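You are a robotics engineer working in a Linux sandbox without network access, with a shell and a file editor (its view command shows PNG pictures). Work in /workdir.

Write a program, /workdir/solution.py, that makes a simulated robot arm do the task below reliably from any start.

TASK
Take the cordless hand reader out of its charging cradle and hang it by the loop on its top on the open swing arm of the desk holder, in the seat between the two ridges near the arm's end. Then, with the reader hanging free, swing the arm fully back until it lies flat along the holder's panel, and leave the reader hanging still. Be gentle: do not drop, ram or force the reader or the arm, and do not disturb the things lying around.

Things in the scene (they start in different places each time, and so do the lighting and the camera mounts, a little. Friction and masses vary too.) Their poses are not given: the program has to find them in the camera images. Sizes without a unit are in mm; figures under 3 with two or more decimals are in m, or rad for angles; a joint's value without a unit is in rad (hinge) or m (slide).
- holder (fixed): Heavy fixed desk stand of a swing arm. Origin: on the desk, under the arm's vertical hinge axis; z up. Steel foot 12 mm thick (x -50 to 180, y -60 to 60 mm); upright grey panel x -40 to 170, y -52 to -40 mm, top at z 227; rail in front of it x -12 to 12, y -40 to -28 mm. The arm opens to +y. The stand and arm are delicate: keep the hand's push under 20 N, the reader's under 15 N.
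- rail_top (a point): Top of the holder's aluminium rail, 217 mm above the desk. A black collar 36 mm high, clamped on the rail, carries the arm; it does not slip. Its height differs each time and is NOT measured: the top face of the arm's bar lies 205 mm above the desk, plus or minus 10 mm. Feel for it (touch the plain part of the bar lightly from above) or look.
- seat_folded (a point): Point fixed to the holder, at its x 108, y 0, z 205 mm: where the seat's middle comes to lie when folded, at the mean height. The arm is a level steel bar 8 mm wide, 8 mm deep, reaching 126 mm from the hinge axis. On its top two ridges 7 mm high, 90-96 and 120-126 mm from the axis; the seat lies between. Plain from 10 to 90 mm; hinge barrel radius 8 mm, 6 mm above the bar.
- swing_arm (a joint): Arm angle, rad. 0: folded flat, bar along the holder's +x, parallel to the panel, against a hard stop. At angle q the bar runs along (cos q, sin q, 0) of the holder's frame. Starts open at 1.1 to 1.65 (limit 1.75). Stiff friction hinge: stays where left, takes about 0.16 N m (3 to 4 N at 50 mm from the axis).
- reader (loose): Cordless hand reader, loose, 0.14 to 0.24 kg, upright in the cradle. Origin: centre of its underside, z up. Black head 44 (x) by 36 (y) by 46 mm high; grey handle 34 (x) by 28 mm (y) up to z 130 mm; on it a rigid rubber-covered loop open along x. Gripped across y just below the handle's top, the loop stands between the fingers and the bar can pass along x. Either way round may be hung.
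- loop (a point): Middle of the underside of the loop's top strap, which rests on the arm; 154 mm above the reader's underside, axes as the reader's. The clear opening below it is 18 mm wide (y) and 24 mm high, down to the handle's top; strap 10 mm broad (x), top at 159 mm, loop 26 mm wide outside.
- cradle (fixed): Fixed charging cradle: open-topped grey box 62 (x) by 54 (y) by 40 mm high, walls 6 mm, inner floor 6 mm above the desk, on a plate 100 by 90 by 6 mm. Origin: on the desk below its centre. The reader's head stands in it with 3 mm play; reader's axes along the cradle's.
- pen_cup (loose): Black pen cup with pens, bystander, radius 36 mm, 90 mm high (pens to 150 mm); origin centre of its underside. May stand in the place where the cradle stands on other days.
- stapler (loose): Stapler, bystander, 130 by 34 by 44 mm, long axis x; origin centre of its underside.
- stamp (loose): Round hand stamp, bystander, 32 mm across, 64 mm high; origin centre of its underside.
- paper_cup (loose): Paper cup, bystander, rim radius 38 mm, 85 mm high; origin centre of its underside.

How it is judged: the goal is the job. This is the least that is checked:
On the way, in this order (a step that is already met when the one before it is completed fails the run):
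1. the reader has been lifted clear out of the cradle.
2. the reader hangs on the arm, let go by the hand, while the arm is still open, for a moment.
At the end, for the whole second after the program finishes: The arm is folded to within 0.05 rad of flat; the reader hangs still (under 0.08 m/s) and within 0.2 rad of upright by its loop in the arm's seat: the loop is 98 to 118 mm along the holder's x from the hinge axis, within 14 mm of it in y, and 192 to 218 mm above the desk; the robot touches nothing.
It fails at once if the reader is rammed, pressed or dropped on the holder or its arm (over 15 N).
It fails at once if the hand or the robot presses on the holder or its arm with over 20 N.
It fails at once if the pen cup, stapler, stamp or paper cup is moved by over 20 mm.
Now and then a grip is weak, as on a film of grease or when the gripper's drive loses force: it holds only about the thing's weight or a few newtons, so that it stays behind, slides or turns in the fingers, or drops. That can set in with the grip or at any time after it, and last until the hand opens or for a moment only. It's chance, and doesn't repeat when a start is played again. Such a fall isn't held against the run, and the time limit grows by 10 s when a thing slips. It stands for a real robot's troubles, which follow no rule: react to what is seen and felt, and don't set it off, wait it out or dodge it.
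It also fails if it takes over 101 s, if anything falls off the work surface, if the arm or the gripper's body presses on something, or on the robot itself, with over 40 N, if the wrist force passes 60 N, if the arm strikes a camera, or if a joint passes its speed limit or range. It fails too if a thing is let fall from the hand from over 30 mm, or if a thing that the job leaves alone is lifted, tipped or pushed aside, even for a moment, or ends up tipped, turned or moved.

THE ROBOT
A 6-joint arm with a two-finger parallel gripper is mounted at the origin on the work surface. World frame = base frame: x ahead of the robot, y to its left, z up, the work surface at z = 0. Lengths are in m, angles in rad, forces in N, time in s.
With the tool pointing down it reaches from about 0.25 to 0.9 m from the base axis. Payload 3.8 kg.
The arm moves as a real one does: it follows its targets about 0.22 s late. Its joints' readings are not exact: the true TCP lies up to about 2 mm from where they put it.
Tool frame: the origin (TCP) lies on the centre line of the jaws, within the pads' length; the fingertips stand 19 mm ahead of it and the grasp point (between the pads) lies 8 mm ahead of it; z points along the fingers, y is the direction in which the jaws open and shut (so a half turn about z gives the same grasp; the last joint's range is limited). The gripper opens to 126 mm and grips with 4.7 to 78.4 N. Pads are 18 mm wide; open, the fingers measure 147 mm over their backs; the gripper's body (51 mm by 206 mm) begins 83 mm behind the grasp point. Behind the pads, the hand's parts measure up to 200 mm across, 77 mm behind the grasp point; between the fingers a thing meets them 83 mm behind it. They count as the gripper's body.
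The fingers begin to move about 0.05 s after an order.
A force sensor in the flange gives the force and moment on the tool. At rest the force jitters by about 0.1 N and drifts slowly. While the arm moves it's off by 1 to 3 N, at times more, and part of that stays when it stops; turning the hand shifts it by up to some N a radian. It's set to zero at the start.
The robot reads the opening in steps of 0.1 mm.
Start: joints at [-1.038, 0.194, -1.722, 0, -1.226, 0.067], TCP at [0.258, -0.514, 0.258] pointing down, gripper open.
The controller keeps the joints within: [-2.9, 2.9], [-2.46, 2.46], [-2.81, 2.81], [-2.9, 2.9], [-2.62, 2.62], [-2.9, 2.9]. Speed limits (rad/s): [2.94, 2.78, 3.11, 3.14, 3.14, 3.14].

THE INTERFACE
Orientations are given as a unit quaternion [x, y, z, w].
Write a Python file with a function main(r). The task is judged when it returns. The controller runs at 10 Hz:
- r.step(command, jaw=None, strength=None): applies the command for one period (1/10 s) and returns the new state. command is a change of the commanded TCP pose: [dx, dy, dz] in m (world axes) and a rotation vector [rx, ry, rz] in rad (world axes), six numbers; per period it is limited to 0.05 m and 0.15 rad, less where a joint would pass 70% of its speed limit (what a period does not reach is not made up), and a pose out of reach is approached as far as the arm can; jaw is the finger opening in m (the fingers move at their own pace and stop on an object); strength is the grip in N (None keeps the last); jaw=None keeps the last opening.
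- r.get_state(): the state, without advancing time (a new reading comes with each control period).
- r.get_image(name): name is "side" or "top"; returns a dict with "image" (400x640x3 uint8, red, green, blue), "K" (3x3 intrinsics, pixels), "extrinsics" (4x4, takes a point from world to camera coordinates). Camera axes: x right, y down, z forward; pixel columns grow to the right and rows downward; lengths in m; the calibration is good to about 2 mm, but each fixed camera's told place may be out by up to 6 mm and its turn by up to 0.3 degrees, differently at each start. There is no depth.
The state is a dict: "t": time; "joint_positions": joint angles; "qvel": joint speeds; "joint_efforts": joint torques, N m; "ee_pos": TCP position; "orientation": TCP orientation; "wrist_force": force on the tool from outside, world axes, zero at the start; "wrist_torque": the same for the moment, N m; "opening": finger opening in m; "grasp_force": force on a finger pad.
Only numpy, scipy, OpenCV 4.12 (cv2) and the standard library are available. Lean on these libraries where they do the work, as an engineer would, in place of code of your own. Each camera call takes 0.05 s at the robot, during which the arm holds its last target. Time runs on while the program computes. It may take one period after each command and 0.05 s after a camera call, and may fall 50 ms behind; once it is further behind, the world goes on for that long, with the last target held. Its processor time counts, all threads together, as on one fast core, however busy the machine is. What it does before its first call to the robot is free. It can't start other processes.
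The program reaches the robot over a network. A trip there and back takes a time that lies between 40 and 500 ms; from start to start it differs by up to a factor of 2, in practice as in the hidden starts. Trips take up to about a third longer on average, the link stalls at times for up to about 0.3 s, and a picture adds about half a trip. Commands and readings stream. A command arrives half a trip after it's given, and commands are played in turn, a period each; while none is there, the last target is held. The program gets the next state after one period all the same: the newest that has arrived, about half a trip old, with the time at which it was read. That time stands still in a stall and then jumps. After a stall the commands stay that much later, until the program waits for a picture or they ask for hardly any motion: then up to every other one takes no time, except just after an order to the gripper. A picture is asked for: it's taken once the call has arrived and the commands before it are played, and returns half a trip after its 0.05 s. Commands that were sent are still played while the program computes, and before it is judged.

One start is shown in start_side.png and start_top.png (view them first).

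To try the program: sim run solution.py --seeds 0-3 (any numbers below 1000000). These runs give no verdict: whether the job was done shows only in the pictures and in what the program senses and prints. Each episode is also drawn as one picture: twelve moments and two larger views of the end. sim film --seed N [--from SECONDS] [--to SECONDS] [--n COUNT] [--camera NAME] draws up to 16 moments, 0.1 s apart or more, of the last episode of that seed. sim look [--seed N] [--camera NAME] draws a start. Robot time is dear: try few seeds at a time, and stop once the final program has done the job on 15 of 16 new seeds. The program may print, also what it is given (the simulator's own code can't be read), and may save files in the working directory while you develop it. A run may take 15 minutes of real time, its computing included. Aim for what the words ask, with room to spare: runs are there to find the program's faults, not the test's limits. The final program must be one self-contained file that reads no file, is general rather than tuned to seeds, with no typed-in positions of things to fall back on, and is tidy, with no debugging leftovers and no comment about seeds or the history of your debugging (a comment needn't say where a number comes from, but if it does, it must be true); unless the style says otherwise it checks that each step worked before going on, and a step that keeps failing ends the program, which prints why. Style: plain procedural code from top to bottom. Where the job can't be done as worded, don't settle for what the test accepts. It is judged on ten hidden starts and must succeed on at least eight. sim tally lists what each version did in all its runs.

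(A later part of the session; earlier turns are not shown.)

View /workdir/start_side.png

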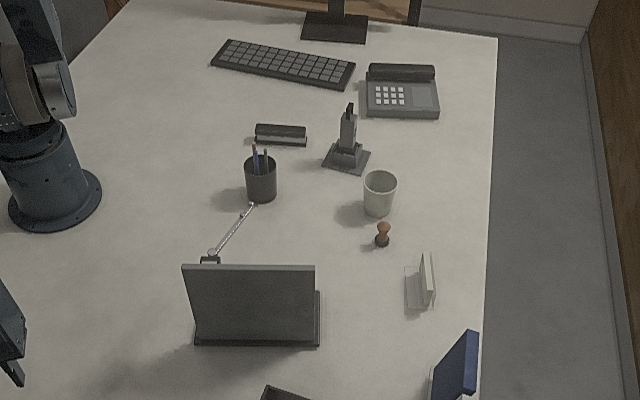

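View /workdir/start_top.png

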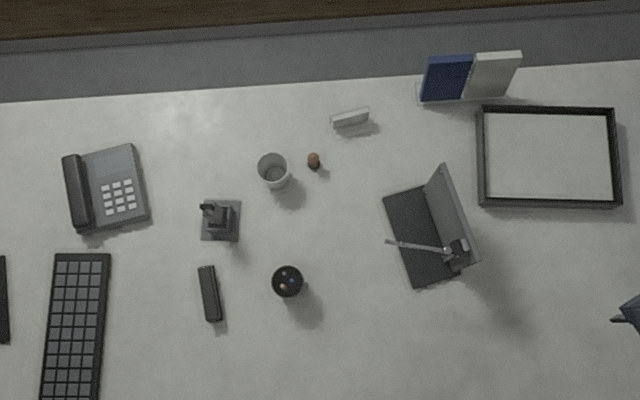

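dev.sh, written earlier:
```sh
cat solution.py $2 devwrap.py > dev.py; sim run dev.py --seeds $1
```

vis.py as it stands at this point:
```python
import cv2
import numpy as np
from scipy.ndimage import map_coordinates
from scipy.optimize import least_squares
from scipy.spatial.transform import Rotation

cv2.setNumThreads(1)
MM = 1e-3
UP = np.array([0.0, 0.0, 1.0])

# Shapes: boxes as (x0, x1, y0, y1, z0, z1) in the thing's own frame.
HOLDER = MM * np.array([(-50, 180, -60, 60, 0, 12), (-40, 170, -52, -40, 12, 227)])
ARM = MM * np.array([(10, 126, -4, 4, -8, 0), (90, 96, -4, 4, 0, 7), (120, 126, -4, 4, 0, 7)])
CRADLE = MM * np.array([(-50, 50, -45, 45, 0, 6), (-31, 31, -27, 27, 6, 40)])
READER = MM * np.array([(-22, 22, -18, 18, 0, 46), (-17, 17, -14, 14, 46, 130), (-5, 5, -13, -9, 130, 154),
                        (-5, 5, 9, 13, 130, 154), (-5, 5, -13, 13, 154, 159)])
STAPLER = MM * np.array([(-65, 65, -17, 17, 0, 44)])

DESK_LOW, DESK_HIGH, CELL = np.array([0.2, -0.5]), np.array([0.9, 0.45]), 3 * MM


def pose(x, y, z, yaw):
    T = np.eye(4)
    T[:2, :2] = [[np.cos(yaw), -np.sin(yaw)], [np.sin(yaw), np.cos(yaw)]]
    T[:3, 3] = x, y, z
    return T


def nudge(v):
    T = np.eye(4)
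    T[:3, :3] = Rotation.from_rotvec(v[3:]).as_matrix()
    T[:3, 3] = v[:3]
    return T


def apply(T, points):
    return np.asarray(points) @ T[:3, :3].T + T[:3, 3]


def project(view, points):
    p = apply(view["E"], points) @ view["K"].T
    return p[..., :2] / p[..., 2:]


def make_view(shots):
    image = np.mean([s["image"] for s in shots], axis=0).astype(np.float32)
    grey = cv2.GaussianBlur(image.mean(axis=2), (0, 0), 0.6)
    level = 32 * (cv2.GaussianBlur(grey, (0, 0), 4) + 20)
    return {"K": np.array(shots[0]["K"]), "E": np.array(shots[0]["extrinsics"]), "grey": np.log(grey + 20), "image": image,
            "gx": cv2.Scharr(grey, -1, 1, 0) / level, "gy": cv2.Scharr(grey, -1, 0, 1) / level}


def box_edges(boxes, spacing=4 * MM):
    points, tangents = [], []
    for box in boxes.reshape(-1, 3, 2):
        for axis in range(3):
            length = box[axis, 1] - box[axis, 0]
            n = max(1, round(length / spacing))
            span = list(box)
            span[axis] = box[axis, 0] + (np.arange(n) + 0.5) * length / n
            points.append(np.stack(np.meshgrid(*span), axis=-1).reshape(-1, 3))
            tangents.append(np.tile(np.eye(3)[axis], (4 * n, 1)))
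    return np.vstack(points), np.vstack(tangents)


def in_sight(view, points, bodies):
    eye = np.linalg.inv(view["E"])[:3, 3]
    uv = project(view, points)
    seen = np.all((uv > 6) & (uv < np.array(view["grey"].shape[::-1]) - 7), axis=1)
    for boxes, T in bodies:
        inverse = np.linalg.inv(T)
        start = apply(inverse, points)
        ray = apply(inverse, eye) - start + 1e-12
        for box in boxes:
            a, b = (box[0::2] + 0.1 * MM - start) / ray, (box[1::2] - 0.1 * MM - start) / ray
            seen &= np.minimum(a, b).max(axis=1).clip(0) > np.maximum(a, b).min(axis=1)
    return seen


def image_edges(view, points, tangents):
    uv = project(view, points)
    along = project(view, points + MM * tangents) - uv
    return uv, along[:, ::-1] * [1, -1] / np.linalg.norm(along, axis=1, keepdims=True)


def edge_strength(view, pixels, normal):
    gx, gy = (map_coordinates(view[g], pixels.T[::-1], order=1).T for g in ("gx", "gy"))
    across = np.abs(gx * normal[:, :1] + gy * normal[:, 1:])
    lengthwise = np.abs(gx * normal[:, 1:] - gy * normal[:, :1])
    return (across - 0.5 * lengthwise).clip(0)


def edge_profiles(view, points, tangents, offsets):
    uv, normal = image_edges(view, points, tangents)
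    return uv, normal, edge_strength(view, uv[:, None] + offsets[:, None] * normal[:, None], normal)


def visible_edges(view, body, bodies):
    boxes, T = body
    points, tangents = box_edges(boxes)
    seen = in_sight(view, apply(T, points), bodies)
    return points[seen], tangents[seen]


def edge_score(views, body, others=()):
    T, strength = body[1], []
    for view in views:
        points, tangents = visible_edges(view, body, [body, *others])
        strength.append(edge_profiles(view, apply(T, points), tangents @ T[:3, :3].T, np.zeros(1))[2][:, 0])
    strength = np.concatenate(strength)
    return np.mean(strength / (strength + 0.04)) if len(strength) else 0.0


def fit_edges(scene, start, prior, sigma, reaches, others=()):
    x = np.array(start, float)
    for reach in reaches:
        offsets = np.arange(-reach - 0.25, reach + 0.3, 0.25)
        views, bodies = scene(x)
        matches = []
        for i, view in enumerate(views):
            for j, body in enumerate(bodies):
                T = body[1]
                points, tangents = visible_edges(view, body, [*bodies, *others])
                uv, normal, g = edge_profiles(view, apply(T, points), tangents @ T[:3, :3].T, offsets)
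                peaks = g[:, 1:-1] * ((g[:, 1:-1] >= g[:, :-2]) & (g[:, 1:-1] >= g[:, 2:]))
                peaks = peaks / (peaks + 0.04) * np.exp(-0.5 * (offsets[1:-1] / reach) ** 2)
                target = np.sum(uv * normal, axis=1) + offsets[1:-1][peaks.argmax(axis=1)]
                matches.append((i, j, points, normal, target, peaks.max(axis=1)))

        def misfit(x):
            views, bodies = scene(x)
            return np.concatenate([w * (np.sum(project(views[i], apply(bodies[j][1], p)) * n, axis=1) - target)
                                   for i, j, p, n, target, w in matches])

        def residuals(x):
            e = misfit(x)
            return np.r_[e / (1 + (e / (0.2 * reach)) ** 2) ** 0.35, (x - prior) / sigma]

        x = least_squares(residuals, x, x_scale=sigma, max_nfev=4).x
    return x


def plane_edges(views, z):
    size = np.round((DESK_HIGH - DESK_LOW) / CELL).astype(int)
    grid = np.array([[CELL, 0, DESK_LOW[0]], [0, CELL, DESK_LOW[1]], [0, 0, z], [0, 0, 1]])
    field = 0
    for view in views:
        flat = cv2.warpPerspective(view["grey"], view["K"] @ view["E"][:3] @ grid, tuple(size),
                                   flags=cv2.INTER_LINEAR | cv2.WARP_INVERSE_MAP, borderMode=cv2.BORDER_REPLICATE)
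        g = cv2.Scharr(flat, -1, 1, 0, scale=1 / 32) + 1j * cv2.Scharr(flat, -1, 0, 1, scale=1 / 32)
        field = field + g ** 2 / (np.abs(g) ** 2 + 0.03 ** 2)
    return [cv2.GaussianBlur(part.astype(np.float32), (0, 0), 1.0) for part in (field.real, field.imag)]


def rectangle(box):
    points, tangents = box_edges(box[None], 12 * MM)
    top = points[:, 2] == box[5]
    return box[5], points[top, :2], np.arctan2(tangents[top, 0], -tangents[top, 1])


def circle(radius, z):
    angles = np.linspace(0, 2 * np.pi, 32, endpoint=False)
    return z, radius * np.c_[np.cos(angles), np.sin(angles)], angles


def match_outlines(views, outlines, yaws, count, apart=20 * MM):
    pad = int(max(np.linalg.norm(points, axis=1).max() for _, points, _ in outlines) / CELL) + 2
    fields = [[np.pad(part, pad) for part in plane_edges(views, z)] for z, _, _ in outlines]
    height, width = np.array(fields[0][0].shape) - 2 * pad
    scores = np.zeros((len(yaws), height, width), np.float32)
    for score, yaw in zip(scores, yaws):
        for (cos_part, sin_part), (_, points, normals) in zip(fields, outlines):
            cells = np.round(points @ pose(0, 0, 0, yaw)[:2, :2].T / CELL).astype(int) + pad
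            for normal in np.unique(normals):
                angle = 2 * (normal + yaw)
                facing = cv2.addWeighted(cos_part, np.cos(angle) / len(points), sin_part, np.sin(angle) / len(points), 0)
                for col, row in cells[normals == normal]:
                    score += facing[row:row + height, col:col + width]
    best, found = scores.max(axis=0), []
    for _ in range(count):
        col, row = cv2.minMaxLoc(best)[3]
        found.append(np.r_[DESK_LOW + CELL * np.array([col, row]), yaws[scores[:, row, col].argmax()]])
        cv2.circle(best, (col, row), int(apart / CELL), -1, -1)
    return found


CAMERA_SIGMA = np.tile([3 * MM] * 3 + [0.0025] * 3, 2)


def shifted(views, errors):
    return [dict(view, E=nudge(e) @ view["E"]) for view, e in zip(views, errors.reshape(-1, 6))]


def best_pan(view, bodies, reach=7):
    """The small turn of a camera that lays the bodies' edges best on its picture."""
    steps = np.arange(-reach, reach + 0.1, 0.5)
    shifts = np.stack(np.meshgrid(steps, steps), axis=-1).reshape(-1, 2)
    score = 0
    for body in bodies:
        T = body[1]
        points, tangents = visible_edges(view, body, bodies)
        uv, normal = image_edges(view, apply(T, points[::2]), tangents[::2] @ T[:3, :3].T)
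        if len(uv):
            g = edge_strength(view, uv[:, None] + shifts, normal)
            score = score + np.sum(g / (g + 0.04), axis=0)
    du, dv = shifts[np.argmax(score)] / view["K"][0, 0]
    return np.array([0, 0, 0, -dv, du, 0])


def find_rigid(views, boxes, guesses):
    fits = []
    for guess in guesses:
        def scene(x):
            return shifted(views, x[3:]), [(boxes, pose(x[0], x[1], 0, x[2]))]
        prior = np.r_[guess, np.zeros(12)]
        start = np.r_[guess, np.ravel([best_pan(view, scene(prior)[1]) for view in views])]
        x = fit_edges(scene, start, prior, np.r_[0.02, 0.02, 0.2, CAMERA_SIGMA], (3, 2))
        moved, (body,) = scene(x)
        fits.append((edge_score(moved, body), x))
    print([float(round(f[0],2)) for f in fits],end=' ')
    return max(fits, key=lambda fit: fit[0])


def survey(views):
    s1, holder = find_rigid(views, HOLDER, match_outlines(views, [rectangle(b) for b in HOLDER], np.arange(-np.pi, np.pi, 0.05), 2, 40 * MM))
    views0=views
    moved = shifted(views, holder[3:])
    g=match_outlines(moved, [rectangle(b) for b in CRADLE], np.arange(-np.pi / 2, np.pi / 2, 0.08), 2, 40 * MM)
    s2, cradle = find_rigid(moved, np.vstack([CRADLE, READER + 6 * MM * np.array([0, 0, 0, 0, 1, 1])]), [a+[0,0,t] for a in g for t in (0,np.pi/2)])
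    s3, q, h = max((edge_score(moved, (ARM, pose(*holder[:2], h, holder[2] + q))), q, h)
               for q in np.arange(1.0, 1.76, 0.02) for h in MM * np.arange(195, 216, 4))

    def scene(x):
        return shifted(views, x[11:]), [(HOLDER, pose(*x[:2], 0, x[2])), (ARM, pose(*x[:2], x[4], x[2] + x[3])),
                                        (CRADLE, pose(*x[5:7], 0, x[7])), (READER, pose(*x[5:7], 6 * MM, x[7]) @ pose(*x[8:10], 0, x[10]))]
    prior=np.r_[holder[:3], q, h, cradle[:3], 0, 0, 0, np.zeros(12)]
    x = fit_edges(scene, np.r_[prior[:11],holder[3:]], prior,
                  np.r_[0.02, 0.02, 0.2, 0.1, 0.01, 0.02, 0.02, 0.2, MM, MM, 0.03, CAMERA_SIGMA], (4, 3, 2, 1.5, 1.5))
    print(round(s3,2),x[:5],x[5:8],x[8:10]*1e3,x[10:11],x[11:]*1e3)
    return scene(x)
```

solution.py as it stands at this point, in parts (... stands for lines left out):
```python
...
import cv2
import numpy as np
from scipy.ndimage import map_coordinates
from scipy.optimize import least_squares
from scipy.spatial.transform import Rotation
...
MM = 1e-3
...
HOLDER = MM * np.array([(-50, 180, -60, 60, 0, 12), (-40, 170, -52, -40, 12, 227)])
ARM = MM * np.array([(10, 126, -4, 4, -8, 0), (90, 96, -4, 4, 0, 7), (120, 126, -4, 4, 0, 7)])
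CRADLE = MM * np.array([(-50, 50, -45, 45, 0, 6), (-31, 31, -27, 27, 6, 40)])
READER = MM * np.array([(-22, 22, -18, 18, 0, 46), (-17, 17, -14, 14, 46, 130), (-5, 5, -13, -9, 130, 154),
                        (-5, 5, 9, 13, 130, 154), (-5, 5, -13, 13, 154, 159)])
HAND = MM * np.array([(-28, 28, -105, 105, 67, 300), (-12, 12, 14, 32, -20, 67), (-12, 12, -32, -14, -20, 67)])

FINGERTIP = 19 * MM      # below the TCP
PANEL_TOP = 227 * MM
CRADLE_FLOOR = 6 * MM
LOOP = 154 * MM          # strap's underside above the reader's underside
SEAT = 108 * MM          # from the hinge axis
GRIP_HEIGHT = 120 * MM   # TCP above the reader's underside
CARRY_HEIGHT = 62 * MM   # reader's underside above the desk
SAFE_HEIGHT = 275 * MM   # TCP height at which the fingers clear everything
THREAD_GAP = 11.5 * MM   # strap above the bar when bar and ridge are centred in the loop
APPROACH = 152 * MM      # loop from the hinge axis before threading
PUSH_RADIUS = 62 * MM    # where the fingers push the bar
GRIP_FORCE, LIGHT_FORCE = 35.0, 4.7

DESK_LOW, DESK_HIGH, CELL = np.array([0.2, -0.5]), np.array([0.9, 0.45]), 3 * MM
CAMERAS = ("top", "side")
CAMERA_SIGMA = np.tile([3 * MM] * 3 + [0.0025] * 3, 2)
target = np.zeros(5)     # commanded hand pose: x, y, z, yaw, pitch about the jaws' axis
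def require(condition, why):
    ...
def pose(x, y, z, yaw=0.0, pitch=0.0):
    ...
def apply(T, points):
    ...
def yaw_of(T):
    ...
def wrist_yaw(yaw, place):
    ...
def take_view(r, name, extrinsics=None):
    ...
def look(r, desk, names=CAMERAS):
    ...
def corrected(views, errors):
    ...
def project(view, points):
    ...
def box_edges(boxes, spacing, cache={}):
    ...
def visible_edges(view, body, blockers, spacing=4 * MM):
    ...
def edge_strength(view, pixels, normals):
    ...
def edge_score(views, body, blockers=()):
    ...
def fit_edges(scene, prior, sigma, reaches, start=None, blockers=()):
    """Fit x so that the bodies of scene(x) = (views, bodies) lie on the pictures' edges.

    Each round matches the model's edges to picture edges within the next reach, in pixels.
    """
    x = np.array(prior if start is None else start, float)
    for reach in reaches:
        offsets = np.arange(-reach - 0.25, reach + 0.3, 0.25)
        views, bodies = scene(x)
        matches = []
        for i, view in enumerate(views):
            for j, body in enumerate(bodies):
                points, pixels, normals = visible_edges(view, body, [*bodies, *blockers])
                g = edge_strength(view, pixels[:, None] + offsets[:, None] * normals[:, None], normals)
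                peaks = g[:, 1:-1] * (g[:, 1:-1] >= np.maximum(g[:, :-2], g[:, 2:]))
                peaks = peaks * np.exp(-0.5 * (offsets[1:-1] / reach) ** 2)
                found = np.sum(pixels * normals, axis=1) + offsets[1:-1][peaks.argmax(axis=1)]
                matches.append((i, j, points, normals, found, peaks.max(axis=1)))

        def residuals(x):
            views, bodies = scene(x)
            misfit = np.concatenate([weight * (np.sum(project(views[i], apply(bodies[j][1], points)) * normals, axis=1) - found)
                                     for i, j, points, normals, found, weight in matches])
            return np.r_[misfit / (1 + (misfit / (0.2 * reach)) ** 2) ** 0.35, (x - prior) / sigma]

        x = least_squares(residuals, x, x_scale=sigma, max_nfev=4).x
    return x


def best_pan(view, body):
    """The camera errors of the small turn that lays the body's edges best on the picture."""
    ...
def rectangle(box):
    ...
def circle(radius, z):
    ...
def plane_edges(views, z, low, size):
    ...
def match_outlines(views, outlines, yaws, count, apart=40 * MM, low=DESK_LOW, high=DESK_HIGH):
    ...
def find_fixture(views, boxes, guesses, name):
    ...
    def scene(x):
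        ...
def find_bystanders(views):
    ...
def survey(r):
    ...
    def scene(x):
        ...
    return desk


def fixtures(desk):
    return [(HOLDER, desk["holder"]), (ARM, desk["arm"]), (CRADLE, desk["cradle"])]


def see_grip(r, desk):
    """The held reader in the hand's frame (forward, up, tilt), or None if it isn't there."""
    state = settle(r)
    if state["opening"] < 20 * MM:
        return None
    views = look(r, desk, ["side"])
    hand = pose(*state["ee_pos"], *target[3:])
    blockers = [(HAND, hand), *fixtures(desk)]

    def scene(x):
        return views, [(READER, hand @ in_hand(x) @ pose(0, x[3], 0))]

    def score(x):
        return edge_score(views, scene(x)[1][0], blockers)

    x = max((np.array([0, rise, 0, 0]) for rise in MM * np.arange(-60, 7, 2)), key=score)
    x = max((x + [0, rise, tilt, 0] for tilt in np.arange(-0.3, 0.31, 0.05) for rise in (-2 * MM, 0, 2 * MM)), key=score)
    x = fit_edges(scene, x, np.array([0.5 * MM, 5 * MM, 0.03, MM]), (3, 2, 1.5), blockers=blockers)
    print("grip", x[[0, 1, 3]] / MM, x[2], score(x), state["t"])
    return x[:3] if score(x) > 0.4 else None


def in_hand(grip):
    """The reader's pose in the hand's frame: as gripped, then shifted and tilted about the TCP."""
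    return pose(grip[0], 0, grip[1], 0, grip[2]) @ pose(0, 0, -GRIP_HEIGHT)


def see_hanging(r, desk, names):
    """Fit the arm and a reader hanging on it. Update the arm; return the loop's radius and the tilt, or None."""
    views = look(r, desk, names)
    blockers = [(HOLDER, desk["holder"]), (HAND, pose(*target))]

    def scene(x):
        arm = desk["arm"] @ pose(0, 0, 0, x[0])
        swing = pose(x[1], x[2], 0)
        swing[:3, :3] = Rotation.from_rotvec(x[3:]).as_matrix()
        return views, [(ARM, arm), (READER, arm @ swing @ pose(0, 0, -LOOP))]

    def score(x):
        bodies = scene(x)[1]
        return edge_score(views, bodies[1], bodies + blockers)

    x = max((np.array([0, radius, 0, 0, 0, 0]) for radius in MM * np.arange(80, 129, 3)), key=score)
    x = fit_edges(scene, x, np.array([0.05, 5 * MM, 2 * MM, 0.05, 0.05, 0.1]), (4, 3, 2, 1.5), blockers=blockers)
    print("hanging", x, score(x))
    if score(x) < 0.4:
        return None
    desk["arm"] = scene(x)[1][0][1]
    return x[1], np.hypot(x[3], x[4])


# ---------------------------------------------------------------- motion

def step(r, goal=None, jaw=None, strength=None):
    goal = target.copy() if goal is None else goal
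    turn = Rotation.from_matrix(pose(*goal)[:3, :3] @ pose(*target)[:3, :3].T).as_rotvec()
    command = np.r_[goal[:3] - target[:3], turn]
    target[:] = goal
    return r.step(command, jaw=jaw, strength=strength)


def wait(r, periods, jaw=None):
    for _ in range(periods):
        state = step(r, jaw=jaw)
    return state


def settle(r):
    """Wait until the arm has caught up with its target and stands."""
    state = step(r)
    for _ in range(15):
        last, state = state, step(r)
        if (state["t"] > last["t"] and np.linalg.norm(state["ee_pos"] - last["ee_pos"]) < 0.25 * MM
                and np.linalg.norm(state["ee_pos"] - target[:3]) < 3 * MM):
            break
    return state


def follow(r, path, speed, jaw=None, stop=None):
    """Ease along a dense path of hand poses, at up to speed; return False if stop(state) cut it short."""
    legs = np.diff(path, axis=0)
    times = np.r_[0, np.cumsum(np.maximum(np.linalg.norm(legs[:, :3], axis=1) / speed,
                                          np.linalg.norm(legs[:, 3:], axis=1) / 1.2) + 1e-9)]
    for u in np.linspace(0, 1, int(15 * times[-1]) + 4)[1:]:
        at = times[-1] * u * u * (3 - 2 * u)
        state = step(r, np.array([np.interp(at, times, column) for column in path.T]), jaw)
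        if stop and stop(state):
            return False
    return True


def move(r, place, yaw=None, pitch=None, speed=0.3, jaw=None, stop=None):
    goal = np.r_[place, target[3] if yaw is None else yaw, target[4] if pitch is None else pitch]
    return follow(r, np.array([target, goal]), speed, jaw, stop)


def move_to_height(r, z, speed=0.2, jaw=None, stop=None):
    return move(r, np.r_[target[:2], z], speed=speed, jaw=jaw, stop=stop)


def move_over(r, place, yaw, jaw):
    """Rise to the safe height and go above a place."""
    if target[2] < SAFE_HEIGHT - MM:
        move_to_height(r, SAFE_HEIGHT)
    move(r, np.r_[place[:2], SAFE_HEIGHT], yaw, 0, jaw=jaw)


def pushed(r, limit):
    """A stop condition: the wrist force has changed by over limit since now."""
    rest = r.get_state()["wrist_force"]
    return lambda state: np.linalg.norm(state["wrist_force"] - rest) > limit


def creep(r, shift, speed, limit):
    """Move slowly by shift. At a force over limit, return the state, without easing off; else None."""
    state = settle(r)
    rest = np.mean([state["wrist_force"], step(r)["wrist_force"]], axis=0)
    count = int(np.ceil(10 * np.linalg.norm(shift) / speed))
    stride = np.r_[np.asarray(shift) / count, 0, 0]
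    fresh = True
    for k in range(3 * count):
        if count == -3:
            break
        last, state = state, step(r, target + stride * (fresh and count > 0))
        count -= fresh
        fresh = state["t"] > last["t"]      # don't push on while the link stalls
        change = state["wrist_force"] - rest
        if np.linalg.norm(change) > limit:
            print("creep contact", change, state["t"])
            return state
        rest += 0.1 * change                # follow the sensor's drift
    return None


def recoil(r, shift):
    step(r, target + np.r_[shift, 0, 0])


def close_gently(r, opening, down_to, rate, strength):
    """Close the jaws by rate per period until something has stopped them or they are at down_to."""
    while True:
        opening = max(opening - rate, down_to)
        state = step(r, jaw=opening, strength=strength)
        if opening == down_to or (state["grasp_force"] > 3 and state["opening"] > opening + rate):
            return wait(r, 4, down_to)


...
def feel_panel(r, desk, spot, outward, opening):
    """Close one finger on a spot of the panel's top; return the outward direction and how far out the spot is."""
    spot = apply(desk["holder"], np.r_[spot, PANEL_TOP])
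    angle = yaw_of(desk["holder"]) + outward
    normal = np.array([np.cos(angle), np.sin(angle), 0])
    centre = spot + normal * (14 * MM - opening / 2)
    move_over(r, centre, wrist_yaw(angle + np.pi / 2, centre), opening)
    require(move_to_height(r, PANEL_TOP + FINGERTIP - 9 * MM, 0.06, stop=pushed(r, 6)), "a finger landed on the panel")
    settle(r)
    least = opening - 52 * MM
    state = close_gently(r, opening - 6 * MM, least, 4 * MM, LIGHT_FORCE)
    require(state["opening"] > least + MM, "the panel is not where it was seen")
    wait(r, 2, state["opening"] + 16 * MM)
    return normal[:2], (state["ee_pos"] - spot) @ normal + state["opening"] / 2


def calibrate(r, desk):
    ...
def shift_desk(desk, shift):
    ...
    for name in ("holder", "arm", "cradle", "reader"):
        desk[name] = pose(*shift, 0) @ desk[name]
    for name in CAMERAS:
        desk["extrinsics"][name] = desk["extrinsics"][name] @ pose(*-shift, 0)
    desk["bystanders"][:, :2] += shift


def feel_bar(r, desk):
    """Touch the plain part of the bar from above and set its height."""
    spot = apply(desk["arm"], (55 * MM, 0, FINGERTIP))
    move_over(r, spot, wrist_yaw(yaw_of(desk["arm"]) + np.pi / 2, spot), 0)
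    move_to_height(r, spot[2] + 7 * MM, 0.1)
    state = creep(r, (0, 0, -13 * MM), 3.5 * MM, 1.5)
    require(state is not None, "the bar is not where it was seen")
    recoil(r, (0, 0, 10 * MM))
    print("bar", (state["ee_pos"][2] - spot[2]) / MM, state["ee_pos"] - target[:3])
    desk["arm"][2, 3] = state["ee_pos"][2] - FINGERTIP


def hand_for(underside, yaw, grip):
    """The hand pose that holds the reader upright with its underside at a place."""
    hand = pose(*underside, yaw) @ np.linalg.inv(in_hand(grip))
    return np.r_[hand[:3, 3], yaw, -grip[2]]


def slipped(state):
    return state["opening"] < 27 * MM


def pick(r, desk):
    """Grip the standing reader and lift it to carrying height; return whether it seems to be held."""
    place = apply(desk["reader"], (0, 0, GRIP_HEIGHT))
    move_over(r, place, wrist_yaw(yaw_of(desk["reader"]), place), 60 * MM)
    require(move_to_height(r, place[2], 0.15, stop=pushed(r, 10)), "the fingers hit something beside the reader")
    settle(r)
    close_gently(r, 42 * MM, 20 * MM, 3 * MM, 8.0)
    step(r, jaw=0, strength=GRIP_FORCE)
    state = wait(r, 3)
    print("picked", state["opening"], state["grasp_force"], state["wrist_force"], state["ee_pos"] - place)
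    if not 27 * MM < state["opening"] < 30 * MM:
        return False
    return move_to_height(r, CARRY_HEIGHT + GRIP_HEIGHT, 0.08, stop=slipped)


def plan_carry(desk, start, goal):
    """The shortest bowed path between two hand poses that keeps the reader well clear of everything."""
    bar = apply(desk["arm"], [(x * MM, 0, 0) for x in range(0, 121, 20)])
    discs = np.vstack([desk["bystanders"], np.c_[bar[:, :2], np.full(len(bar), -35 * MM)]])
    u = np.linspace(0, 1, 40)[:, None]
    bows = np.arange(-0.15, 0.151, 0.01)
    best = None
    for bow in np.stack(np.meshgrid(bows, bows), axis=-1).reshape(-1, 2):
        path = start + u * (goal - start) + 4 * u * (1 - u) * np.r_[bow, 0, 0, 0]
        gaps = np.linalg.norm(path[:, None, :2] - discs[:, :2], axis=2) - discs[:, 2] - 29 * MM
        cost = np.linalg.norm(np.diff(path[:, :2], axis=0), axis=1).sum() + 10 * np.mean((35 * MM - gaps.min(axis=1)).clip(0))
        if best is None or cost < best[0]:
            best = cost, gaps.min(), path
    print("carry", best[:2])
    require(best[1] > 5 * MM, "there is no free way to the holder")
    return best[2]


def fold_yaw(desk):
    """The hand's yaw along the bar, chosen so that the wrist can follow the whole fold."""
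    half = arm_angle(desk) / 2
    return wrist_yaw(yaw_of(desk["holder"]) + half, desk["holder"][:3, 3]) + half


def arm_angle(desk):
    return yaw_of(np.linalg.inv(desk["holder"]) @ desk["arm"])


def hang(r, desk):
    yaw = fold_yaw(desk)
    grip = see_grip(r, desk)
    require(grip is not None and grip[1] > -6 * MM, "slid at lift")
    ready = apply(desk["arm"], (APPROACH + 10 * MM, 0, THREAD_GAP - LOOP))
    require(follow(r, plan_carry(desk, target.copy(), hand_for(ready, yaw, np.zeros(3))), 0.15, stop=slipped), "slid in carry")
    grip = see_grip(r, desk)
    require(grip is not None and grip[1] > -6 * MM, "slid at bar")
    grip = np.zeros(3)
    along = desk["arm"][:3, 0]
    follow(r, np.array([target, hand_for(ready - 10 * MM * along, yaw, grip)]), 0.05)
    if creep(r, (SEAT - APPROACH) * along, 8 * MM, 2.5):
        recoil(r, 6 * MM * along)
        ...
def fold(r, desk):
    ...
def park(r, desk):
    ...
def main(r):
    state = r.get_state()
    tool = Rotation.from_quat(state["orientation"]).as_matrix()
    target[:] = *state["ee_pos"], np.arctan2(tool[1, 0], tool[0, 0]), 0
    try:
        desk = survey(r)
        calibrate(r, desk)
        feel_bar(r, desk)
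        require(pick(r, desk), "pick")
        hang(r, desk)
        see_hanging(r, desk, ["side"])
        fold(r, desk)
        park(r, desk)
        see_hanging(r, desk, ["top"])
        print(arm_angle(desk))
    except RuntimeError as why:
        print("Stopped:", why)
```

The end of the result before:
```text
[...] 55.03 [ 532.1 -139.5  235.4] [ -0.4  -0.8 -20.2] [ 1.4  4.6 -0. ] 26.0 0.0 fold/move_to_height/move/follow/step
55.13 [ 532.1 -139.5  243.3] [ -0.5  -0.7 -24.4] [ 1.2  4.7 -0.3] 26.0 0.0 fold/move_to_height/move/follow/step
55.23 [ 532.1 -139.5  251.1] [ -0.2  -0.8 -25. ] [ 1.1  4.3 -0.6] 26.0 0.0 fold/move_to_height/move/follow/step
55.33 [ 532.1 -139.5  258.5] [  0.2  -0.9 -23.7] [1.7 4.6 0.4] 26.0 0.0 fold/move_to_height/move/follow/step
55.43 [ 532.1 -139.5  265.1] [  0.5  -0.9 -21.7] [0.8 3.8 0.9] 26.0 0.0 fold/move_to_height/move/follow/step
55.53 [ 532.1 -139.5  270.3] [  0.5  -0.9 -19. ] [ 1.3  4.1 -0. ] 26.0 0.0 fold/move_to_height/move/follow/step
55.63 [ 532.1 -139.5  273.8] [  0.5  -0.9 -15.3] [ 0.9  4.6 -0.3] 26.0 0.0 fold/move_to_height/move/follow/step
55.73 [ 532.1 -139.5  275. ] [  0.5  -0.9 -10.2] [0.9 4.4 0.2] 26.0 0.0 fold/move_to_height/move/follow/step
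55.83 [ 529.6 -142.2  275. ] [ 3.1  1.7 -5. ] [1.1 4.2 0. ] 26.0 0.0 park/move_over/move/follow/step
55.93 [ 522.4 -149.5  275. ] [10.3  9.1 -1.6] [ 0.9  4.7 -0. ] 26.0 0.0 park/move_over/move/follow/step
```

```bash
cd /workdir; python3 - <<'E'
s=open('solution.py').read()
s=s.replace("x = least_squares(residuals, x, x_scale=sigma, max_nfev=4).x","x = x + sigma * least_squares(lambda d: residuals(x + sigma * d), 0 * x, method=\"lm\", max_nfev=3 * (len(x) + 1)).x")
open('solution.py','w').write(s)
E
cat > t4.py <<'E'
import pickle,sys,types,numpy as np,cv2
import solution as S
from solution import *
np.set_printoptions(precision=4,suppress=True,linewidth=200)
def overlay(v,img,bodies,bl,c,w,N=480):
    u=project(v,c); x0,y0=(u-w).astype(int); k=N/(2*w)
    im=cv2.warpAffine(np.clip(img[...,::-1]*1.4,0,255).astype(np.uint8),np.array([[k,0,-k*x0],[0,k,-k*y0]],float),(N,N),flags=cv2.INTER_CUBIC)
    for b in bodies:
        for q in visible_edges(v,b,bl)[1]: cv2.circle(im,tuple(np.round((q-[x0,y0])*k).astype(int)),1,(0,0,255),-1)
    return im
rows=[]
for f in sys.argv[1:]:
    L,I=pickle.load(open(f'logs/{f}.pkl','rb'))
    it=iter(I); r=types.SimpleNamespace(get_image=lambda n:next(it)[2])
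    desk=survey(r)
    P=[l[1] for i,l in enumerate(L[:-1]) if 'feel_panel/close_gently/wait' in l[2] and 'close_gently' not in L[i+1][2]]
    N=[];D=[]
    for s,(spot,o) in zip(P,(((.06,-.052),-np.pi/2),((-.04,-.04),5*np.pi/6))):
        a=yaw_of(desk['holder'])+o;n=np.array([np.cos(a),np.sin(a),0]);N.append(n[:2]);D.append((s['ee_pos']-apply(desk['holder'],np.r_[spot,.227]))@n+s['opening']/2)
    shift_desk(desk,np.linalg.solve(N,D))
    row=[]
    for n,k,d in I[2:5]:
        S.target[:]=L[k-1][0]; s=L[k-1][1]; S.settle=lambda r:s
        r=types.SimpleNamespace(get_image=lambda n:d); v=look(r,desk,[n])[0]
        hand=pose(*s['ee_pos'],*S.target[3:])
        if 'see_grip' in L[k-1][2]:
            see_grip(r,desk); b=(READER,hand@in_hand([0,0,0]))
        else: b=(READER,desk['arm']@pose(.108,0,-LOOP))
        row.append(overlay(v,d['image'],[b,(ARM,desk['arm'])],[b,(HAND,hand),*fixtures(desk)],apply(b[1],[0,0,.09]),55))
    rows.append(np.hstack(row))
cv2.imwrite('z.png',np.vstack(rows))
E
python3 t4.py 3287491833 3289328345
```

View /workdir/z.png

```text
shift [-0.8078 -1.9102]
grip [ 0.0694 -0.7532 -0.0316] 0.0014124721982496707 0.6378531093734464 26.0833
grip [ 0.1903 -3.0662 -1.1449] -0.021307197645653163 0.6218653564282917 29.2417
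shift [ 1.6969 -4.4354]
grip [-0.0434  1.7541 -0.1352] -0.0019067437334544684 0.5623268700348101 28.575
grip [ 0.085  -3.4798 -0.7326] -0.04729017589267705 0.6324506262678992 32.325
```

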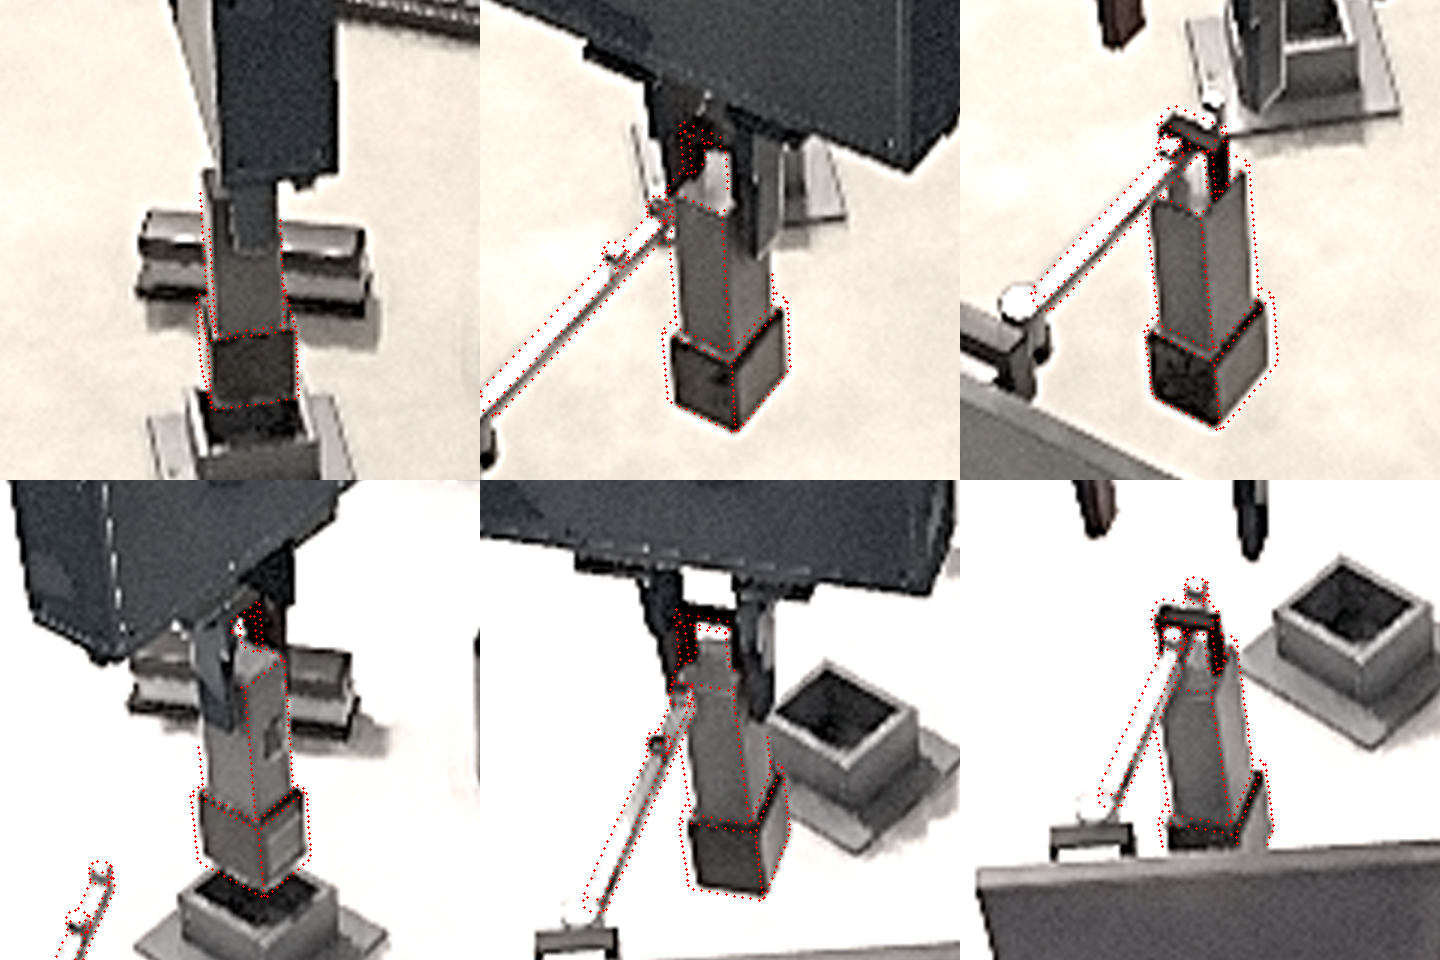

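```bash
cd /workdir; python3 - <<'E'
s=open('solution.py').read()
def between(s,a,b,new):
    i=s.index(a); j=s.index(b,i) if b else len(s); return s[:i]+new+s[j:]
s=between(s,'def see_grip','# ---------------------------------------------------------------- motion','''def in_hand(grip):
    """The reader's pose in the hand's frame after it has slid down by grip[0] and turned by grip[1]."""
    return pose(0, 0, 0, 0, grip[1]) @ pose(0, 0, -GRIP_HEIGHT - grip[0])


def see_grip(r, desk):
    """How far the held reader has slid and turned in the fingers, or None if it isn't seen there."""
    state = settle(r)
    if not holding(state):
        return None
    views = look(r, desk, ["side"])
    hand = pose(*state["ee_pos"], *target[3:])
    blockers = [(HAND, hand), *fixtures(desk)]

    def scene(x):
        return views, [(READER, hand @ in_hand(x) @ pose(*x[2:], 0))]

    def score(x):
        return edge_score(views, scene(x)[1][0], blockers)

    def best_fit(slides, turns, turn_sigma):
        guess = max((np.array([slide, turn, 0, 0]) for slide in slides for turn in turns), key=score)
        return fit_edges(scene, guess, np.array([5 * MM, turn_sigma, 0.2 * MM, MM]), (3, 2, 1.5), blockers=blockers)

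    # One camera confuses a small turn with a slide, so a turn has to fit clearly better.
    x = best_fit(MM * np.arange(-6, 62, 2), [0], 1e-4)
    turned = best_fit(x[0] + MM * np.arange(-16, 17, 4), np.arange(-0.5, 0.51, 0.1), 0.05)
    print("grip", x[0] / MM, x[2:] / MM, round(score(x), 2), "turned", turned[0] / MM, turned[1], round(score(turned), 2), state["t"])
    if score(turned) > score(x) + 0.08:
        x = turned
    return x[:2] if score(x) > 0.42 else None


def see_hanging(views, desk):
    """The pose of the reader if it is seen to hang on the arm, else None."""
    blockers = [*fixtures(desk), (HAND, pose(*target))]

    def scene(x):
        swing = pose(x[0], x[1], 0)
        swing[:3, :3] = Rotation.from_rotvec(x[2:]).as_matrix()
        return views, [(READER, desk["arm"] @ swing @ pose(0, 0, -LOOP))]

    def score(x):
        return edge_score(views, scene(x)[1][0], blockers)

    x = max((np.array([radius, 0, 0, 0, 0]) for radius in MM * np.arange(78, 127, 3)), key=score)
    x = fit_edges(scene, x, np.array([5 * MM, 2 * MM, 0.03, 0.03, 0.1]), (4, 3, 2, 1.5), blockers=blockers)
    print("hanging", x, score(x))
    return scene(x)[1][0][1] if score(x) > 0.42 else None


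def see_arm(views, desk, spread):
    """Update the arm's angle, looking up to spread to either side of where it was."""
    blockers = [(HOLDER, desk["holder"]), (HAND, pose(*target))]

    def scene(x):
        return views, [(ARM, desk["arm"] @ pose(0, 0, 0, x[0]))]

    x = max(np.arange(-spread, spread, 0.015)[:, None], key=lambda x: edge_score(views, scene(x)[1][0], blockers))
    x = fit_edges(scene, x, np.array([0.05]), (2, 1.5), blockers=blockers)
    print("arm", x, edge_score(views, scene(x)[1][0], blockers))
    desk["arm"] = scene(x)[1][0][1]


def see_standing(views, desk, near):
    """The pose of the reader if it is seen to stand in the cradle or on the desk about a place, else None."""
    blockers = fixtures(desk)
    guesses = match_outlines(views, [rectangle(box) for box in READER[[0, 1, 4]]], np.arange(0, np.pi, 0.15), 4,
                             20 * MM, near[:2] - 0.12, near[:2] + 0.12)
    poses = [desk["cradle"] @ pose(0, 0, CRADLE_FLOOR)]
    poses += [pose(x, y, 0, yaw + turn) for x, y, yaw in guesses for turn in (0, np.pi / 2)]
    fits = []
    for T in poses:
        x = fit_edges(lambda x: (views, [(READER, T @ pose(*x))]), np.zeros(4), np.array([5 * MM, 5 * MM, 0.2 * MM, 0.2]),
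                      (4, 2, 1.5), blockers=blockers)
        fits.append((edge_score(views, (READER, T @ pose(*x)), blockers), T @ pose(*x)))
    print("standing", [round(float(f[0]), 2) for f in fits])
    score, T = max(fits, key=lambda fit: fit[0])
    return T if score > 0.45 else None


''')
s=between(s,'def creep','def close_gently','''def creep(r, shift, speed, limit):
    """Move slowly by shift. Return (state, force) as soon as a force over limit is felt or the jaws move; else None."""
    state = settle(r)
    opening = state["opening"]
    rest = (state["wrist_force"] + step(r)["wrist_force"]) / 2
    left = int(np.ceil(10 * np.linalg.norm(shift) / speed))
    stride = np.r_[np.asarray(shift) / left, 0, 0]
    fresh = True
    while left > -3:
        last, state = state, step(r, target + stride * (fresh and left > 0))
        left -= fresh
        fresh = state["t"] > last["t"]      # don't push on while the link stalls
        force = state["wrist_force"] - rest
        if np.linalg.norm(force) > limit or abs(state["opening"] - opening) > MM:
            print("creep contact", force, state["t"], state["opening"])
            return state, force
        rest += 0.1 * force                 # follow the sensor's drift
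    return None


def recoil(r, direction, distance):
    step(r, target + np.r_[direction / np.linalg.norm(direction) * distance, 0, 0])


''')
s=s.replace('''    move_over(r, centre, wrist_yaw(angle + np.pi / 2, centre), opening)
    require(move_to_height(r, PANEL_TOP + FINGERTIP - 9 * MM, 0.06, stop=pushed(r, 6)), "a finger landed on the panel")
    settle(r)
''','''    move_over(r, centre, wrist_yaw(angle + np.pi / 2, centre), opening)
    require(move_to_height(r, PANEL_TOP + FINGERTIP - 9 * MM, 0.06, stop=pushed(r, 6)), "a finger landed on the panel")
    target[:3] = settle(r)["ee_pos"]
''')
s=between(s,'def feel_bar','def plan_carry','''def feel_bar(r, desk):
    """Touch the plain part of the bar from above and set its height."""
    spot = apply(desk["arm"], (55 * MM, 0, FINGERTIP))
    move_over(r, spot, wrist_yaw(yaw_of(desk["arm"]) + np.pi / 2, spot), 0)
    move_to_height(r, spot[2] + 8 * MM, 0.1)
    touch = creep(r, -14 * MM * UP, 3.5 * MM, 1.5)
    require(touch, "the bar is not where it was seen")
    recoil(r, UP, 10 * MM)
    print("bar", (touch[0]["ee_pos"][2] - spot[2]) / MM)
    desk["arm"][2, 3] = touch[0]["ee_pos"][2] - FINGERTIP


def hand_for(underside, yaw, grip=(0, 0)):
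    """The hand pose that holds the reader upright with its underside at a place."""
    return np.r_[np.asarray(underside) + (GRIP_HEIGHT + grip[0]) * UP, yaw, -grip[1]]


def holding(state):
    return state["opening"] > 20 * MM


def jaws_moved(r):
    """A stop condition: the opening has changed since now, as when the handle slides out."""
    opening = r.get_state()["opening"]
    return lambda state: abs(state["opening"] - opening) > MM


def firm(grip):
    return grip is not None and abs(grip[0]) < 5 * MM and abs(grip[1]) < 0.1


def grasp(r, desk, yaw):
    """Close the fingers on the upright reader's handle; return whether the opening is the handle's width."""
    place = apply(desk["reader"], (0, 0, GRIP_HEIGHT))
    move_over(r, place, yaw, 60 * MM)
    require(move_to_height(r, place[2], 0.15, stop=pushed(r, 10)), "the hand met something beside the reader")
    settle(r)
    close_gently(r, 42 * MM, 20 * MM, 3 * MM, 8.0)
    step(r, jaw=0, strength=GRIP_FORCE)
    state = wait(r, 3)
    print("picked", state["opening"], state["grasp_force"], state["wrist_force"], state["ee_pos"] - place)
    return 27 * MM < state["opening"] < 30 * MM


def release(r):
    wait(r, 2, max(r.get_state()["opening"], 28 * MM) + 4 * MM)
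    wait(r, 4, 60 * MM)
    move_to_height(r, SAFE_HEIGHT, 0.15)


def put_down(r, desk, floor):
    """If the reader is still in the fingers, stand it on the floor below; then let go."""
    grip = see_grip(r, desk)
    if grip is not None:
        goal = hand_for(np.r_[target[:2], floor + 6 * MM], target[3], grip)
        goal[2] = min(goal[2], target[2])
        if follow(r, np.array([target, goal]), 0.06, stop=pushed(r, 5)):
            creep(r, -10 * MM * UP, 6 * MM, 1.2)
    elif holding(r.get_state()):
        creep(r, (floor + GRIP_HEIGHT - target[2]) * UP, 8 * MM, 1.5)
    release(r)


def lift(r, desk):
    """Take the standing reader up to carrying height; if it doesn't come along firmly, leave it standing."""
    if grasp(r, desk, wrist_yaw(yaw_of(desk["reader"]), desk["reader"][:3, 3])):
        if move_to_height(r, CARRY_HEIGHT + GRIP_HEIGHT, 0.08, stop=jaws_moved(r)) and firm(see_grip(r, desk)):
            return True
    put_down(r, desk, desk["reader"][2, 3])
    return False


''')
s=between(s,'def hang(','def fold(','''def carry(r, desk):
    """Bring the reader before the bar's tip; if it doesn't arrive firmly held, leave it standing."""
    ready = np.r_[apply(desk["arm"], (READY, 0, 0))[:2], CARRY_HEIGHT]
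    grip = (0, 0)
    while grip is not None:
        path = plan_carry(desk, target.copy(), hand_for(ready, fold_yaw(desk), (grip[0], 0)))
        arrived = follow(r, path, 0.15, stop=jaws_moved(r))
        grip = see_grip(r, desk)
        if arrived:
            break
        if grip is not None:
            move_to_height(r, CARRY_HEIGHT + GRIP_HEIGHT + grip[0], 0.08)
    if firm(grip):
        return True
    put_down(r, desk, 0)
    return False


def loop_radius(desk, point):
    return apply(np.linalg.inv(desk["arm"]), point)[0]


def hang(r, desk):
    """Pass the loop along the bar to the seat, lower it until the bar takes the weight, and let go."""
    along, grip = desk["arm"][:3, 0], (0, 0)
    for _ in range(3):
        radius = min(loop_radius(desk, target[:3]), APPROACH)
        level = hand_for(apply(desk["arm"], (radius, 0, THREAD_GAP - LOOP)), fold_yaw(desk), grip)
        follow(r, np.array([target, level]), 0.06 if radius == APPROACH else 0.01)
        bump = creep(r, (SEAT - radius) * along, 9 * MM, 2.5)
        if not bump:
            top = target[2]
            touch = creep(r, -(THREAD_GAP + 4 * MM) * UP, 4 * MM, 1.2)
            print("seat", touch and (top - touch[0]["ee_pos"][2]) / MM)
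            return release(r)
        recoil(r, bump[1], 5 * MM)
        grip = see_grip(r, desk)
        if grip is None:
            break
    if holding(r.get_state()) and not creep(r, (READY - loop_radius(desk, target[:3])) * along, 12 * MM, 2.5):
        return put_down(r, desk, 0)
    release(r)


def seated(desk, reader):
    return reader is not None and abs(loop_radius(desk, apply(reader, LOOP * UP)) - SEAT) < 9 * MM


def find_again(r, desk):
    """Look for the reader after a mishap; return whether it is on the arm."""
    near = target[:3].copy()
    park(r, desk)
    settle(r)
    views = look(r, desk)
    see_arm(views, desk, 0.3)
    hanging = see_hanging(views, desk)
    desk["reader"] = see_standing(views, desk, near) if hanging is None else hanging
    require(desk["reader"] is not None, "the reader is neither standing nor hanging")
    return hanging is not None


def hang_reader(r, desk):
    on_arm = False
    for _ in range(4):
        if on_arm and not grasp(r, desk, fold_yaw(desk)):
            release(r)
        elif on_arm or (lift(r, desk) and carry(r, desk)):
            hang(r, desk)
            settle(r)
            if seated(desk, see_hanging(look(r, desk, ["side"]), desk)):
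                return
        print("The reader is not in the seat yet; looking for it.")
        on_arm = find_again(r, desk)
        if on_arm and seated(desk, desk["reader"]):
            return
    require(False, "the reader could not be hung")


''')
s=between(s,'        require(pick(','    except','''        hang_reader(r, desk)
        fold(r, desk)
        park(r, desk)
        settle(r)
        views = look(r, desk)
        see_arm(views, desk, 0.15)
        see_hanging(views, desk)
        print(arm_angle(desk))
''')
s=s.replace("MM = 1e-3\n","MM = 1e-3\nUP = np.array([0.0, 0.0, 1.0])\n").replace("APPROACH = 152 * MM ","READY = 170 * MM\nAPPROACH = 150 * MM ").replace("CARRY_HEIGHT = 62","CARRY_HEIGHT = 64")
open('solution.py','w').write(s)
E
sh dev.sh 2-7 | grep -v drawn
```

```text
seed 2: ran (56.54 s, 2.2 s of it while the program computed)
  peaks (forces smoothed over 0.04 s; joint_speed as a share of its limit): {'wrist_N': 11.4, 'joint_speed': 0.39}
  printed:
    shift [-1.0606 -4.2443]
    shift [-4.4193  1.1043]
    creep contact [-0.4053  0.6238  2.7142] 18.9 0.000488
    bar 0.22556898669948144
    picked 0.027938 34.7179913520813 [-0.4555  0.8554  0.4585] [-0.0001  0.     -0.0003]
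    grip -0.9938890576003288 [0.0395 0.2331] 0.68 turned -1.3419295438331333 -0.012183540845369548 0.67 26.7
    carry (np.float64(0.16690597522907238), np.float64(0.05600000000000002))
    grip 2.173872640224451 [ 0.0173 -0.3428] 0.6 turned -1.2666604574066826 -0.03754381436724146 0.56 29.775
    creep contact [-0.4887 -0.3062  2.0783] 39.5167 0.027816
    seat 9.566613225917287
    hanging [ 0.1062  0.0002  0.005  -0.0076  0.1137] 0.638487074014652
    fold 0.013663999999999999 0.0037195788730049004 [ 3.6788 10.4363  2.3715]
    arm [0.0019] 0.5938093716813304
    hanging [ 0.1085 -0.0005  0.0016  0.0005  0.035 ] 0.6114115970957922
    -0.002580113557732505
    log /workdir/logs/3559942666.pkl
seed 3: ran (62.27 s, 3.67 s of it while the program computed)
  peaks (forces smoothed over 0.04 s; joint_speed as a share of its limit): {'wrist_N': 11.18, 'joint_speed': 0.32}
  printed:
    shift [ 0.0597 -1.3152]
    shift [-0.7288 -0.0331]
    creep contact [-1.1545  0.6071  4.477 ] 22.6917 0.000488
    bar -1.1226149972201338
    picked 0.027816 34.92684066295624 [-0.2015  0.4855 -0.56  ] [-0.0001  0.     -0.0003]
    grip -4.836697417261763 [0.0063 0.1539] 0.63 turned -2.0183103032870755 -0.013745310170743806 0.62 31.3833
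    carry (np.float64(0.35544108117006185), np.float64(0.034244126585984))
    grip -2.9895040824575987 [ 0.0315 -0.7321] 0.59 turned -3.773622208617847 -0.03330434160811027 0.59 36.0
    creep contact [-0.498  -0.0254  1.4948] 46.25 0.027816
    seat 12.557691438848273
    hanging [0.1078 0.0003 0.0076 0.0044 0.099 ] 0.6200461094601815
    fold 0.014518 0.0036667396449402544 [1.5691 9.9346 1.3707]
    arm [0.0066] 0.6196405713925709
    hanging [ 0.1082 -0.0009 -0.0088 -0.0116 -0.0161] 0.600800687963059
    0.001241318363328597
    log /workdir/logs/3565150884.pkl
seed 4: ran (58.48 s, 2.71 s of it while the program computed)
  peaks (forces smoothed over 0.04 s; joint_speed as a share of its limit): {'wrist_N': 11.54, 'joint_speed': 0.38}
  printed:
    shift [0.1934 0.7268]
    shift [ 2.868  -0.7633]
    creep contact [-0.2783  0.59    2.0762] 19.75 0.000488
    bar 0.8645215535093009
    picked 0.027938 34.52399432659149 [ 2.6096 -1.1608  0.0163] [-0.0001  0.     -0.0003]
    grip -2.363042146891932 [-0.0113 -0.0777] 0.62 turned -2.1963511680615304 0.00459606580097326 0.63 27.55
    carry (np.float64(0.16700747378783615), np.float64(0.05600000000000002))
    grip -1.0217584927286116 [0.0067 0.1537] 0.52 turned 1.9237059750255285 0.02951344202624387 0.51 30.6333
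    creep contact [-0.2675 -0.1632  2.1248] 41.0667 0.027938
    seat 12.388036225013
    hanging [ 0.1064 -0.0003  0.0073 -0.0112  0.1144] 0.5691778394357142
    fold 0.014518 0.003667628389427585 [7.6913 7.6592 0.5949]
    arm [0.007] 0.6223905910899311
    hanging [ 0.1079 -0.0005 -0.0034  0.0014 -0.0844] 0.5357297172461479
    0.0015962418648902176
    log /workdir/logs/3565383352.pkl
seed 5: ran (58.3 s, 3.91 s of it while the program computed)
  peaks (forces smoothed over 0.04 s; joint_speed as a share of its limit): {'wrist_N': 11.49, 'joint_speed': 0.38}
  printed:
    shift [-0.2178 -1.6107]
    shift [ 2.3568 -0.3187]
    creep contact [-0.2692  0.0671  3.361 ] 21.2417 0.000488
    bar 0.06455749087966312
    picked 0.027816 34.96973276138306 [-0.6211 -2.3188  0.0371] [-0.0001  0.     -0.0003]
    grip -1.0444547983140853 [-0.0195  0.0752] 0.71 turned -1.1030867166010798 0.002449746640463011 0.71 28.9417
    carry (np.float64(0.1806550254840183), np.float64(0.05600000000000001))
    grip -1.7034971224575515 [-0.0246  0.6037] 0.58 turned -1.002725399963327 0.016181614182068645 0.58 31.875
    creep contact [-0.5004 -0.0945  1.4004] 42.15 0.027816
    seat 12.270238321969218
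    hanging [ 0.1078 -0.0008  0.0054 -0.0183  0.0244] 0.6478183820952439
    fold 0.013786 0.0036681094255463127 [0.8523 7.9389 1.778 ]
    arm [0.0025] 0.5920401888206823
    hanging [ 0.1084  0.0001 -0.0026  0.0103  0.0362] 0.5707715470185863
    -0.0028721957426359633
    log /workdir/logs/3558831043.pkl
seed 6: ran (80.89 s, 2.91 s of it while the program computed)
  peaks (forces smoothed over 0.04 s; joint_speed as a share of its limit): {'wrist_N': 11.44, 'joint_speed': 0.37}
  printed:
    shift [-0.1935 -2.458 ]
    shift [ 1.4352 -0.113 ]
    creep contact [-0.1363  0.458   3.0903] 19.5667 0.000488
    bar -0.8990418522573373
    picked 0.027816 34.93086218833923 [-2.0093  0.6616  0.4253] [-0.0001  0.     -0.0003]
    grip -5.212519176255473 [-0.0115 -0.1918] 0.53 turned -5.911015889314976 0.00524154529508047 0.52 28.1667
    grip -2.959538963114954 [-0.0196 -0.2747] 0.51 turned -5.128726485417142 0.00804221374190814 0.51 28.6333
    creep contact [-1.9351  0.6617  7.7939] 32.0333 0.027816
    The reader is not in the seat yet; looking for it.
    arm [0.0017] 0.6370802092928849
    hanging [ 0.0805  0.0014  0.0237  0.0113 -0.0521] 0.14057627578158424
    standing [0.6, 0.59, 0.48, 0.32, 0.25, 0.29, 0.28, 0.43, 0.37]
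    picked 0.027816 34.82171058654785 [-1.5803 -0.0149  0.5956] [ 0.     -0.0002 -0.0003]
    grip -3.924258082633558 [-0.0309 -0.4389] 0.55 turned -6.569702766628975 0.006787582017629877 0.55 47.8833
    carry (np.float64(0.37813178793603625), np.float64(0.03409319325799359))
    grip -4.570420768288676 [ 0.0159 -1.083 ] 0.65 turned 2.815571703031101 -0.07285856768994715 0.58 52.7
    creep contact [-0.586  -0.0089  2.9553] 63.2833 0.027816
    seat 12.819955120723813
    hanging [ 0.1089  0.0001  0.0059 -0.0126  0.0847] 0.7308602838078995
    fold 0.014884 0.003718342834054529 [ 0.4304  9.6485 -0.1036]
    arm [0.0071] 0.624943525705641
    hanging [ 0.1094 -0.0004 -0.0039  0.001  -0.0048] 0.5275669732328023
    0.002600073307406122
    log /workdir/logs/3630831222.pkl
seed 7: ran (58.19 s, 1.92 s of it while the program computed)
  peaks (forces smoothed over 0.04 s; joint_speed as a share of its limit): {'wrist_N': 11.05, 'joint_speed': 0.39}
  printed:
    shift [-0.0733 -0.4415]
    shift [ 1.8514 -0.3073]
    creep contact [-0.3049  0.1208  2.1778] 19.2083 0.000488
    bar 0.18784259549867177
    picked 0.027816 34.88338351249695 [-1.6858  0.6633  0.4351] [-0.0001  0.     -0.0003]
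    grip -0.9782889150762889 [0.0217 0.0867] 0.69 turned -1.0976351611951276 -0.006452281547615392 0.68 27.5083
    carry (np.float64(0.2880000096366684), np.float64(0.040326608244548534))
    grip -4.308529121474351 [ 0.0132 -0.2833] 0.57 turned -4.6445125886261565 -0.03985661409114718 0.55 31.4833
    creep contact [-0.6986 -0.2174  2.1748] 42.025 0.027816
    seat 12.761775823150579
    hanging [ 0.1079  0.0005  0.0121 -0.0128  0.0913] 0.6490712808296003
    fold 0.013176 0.003681976123916981 [ 0.4584 10.3173  2.476 ]
    arm [0.0115] 0.6234694091169138
    hanging [ 0.1093 -0.0001  0.0064  0.0001 -0.0004] 0.6237570159241245
    0.0063469194634305365
    log /workdir/logs/3611447235.pkl
6 run
```

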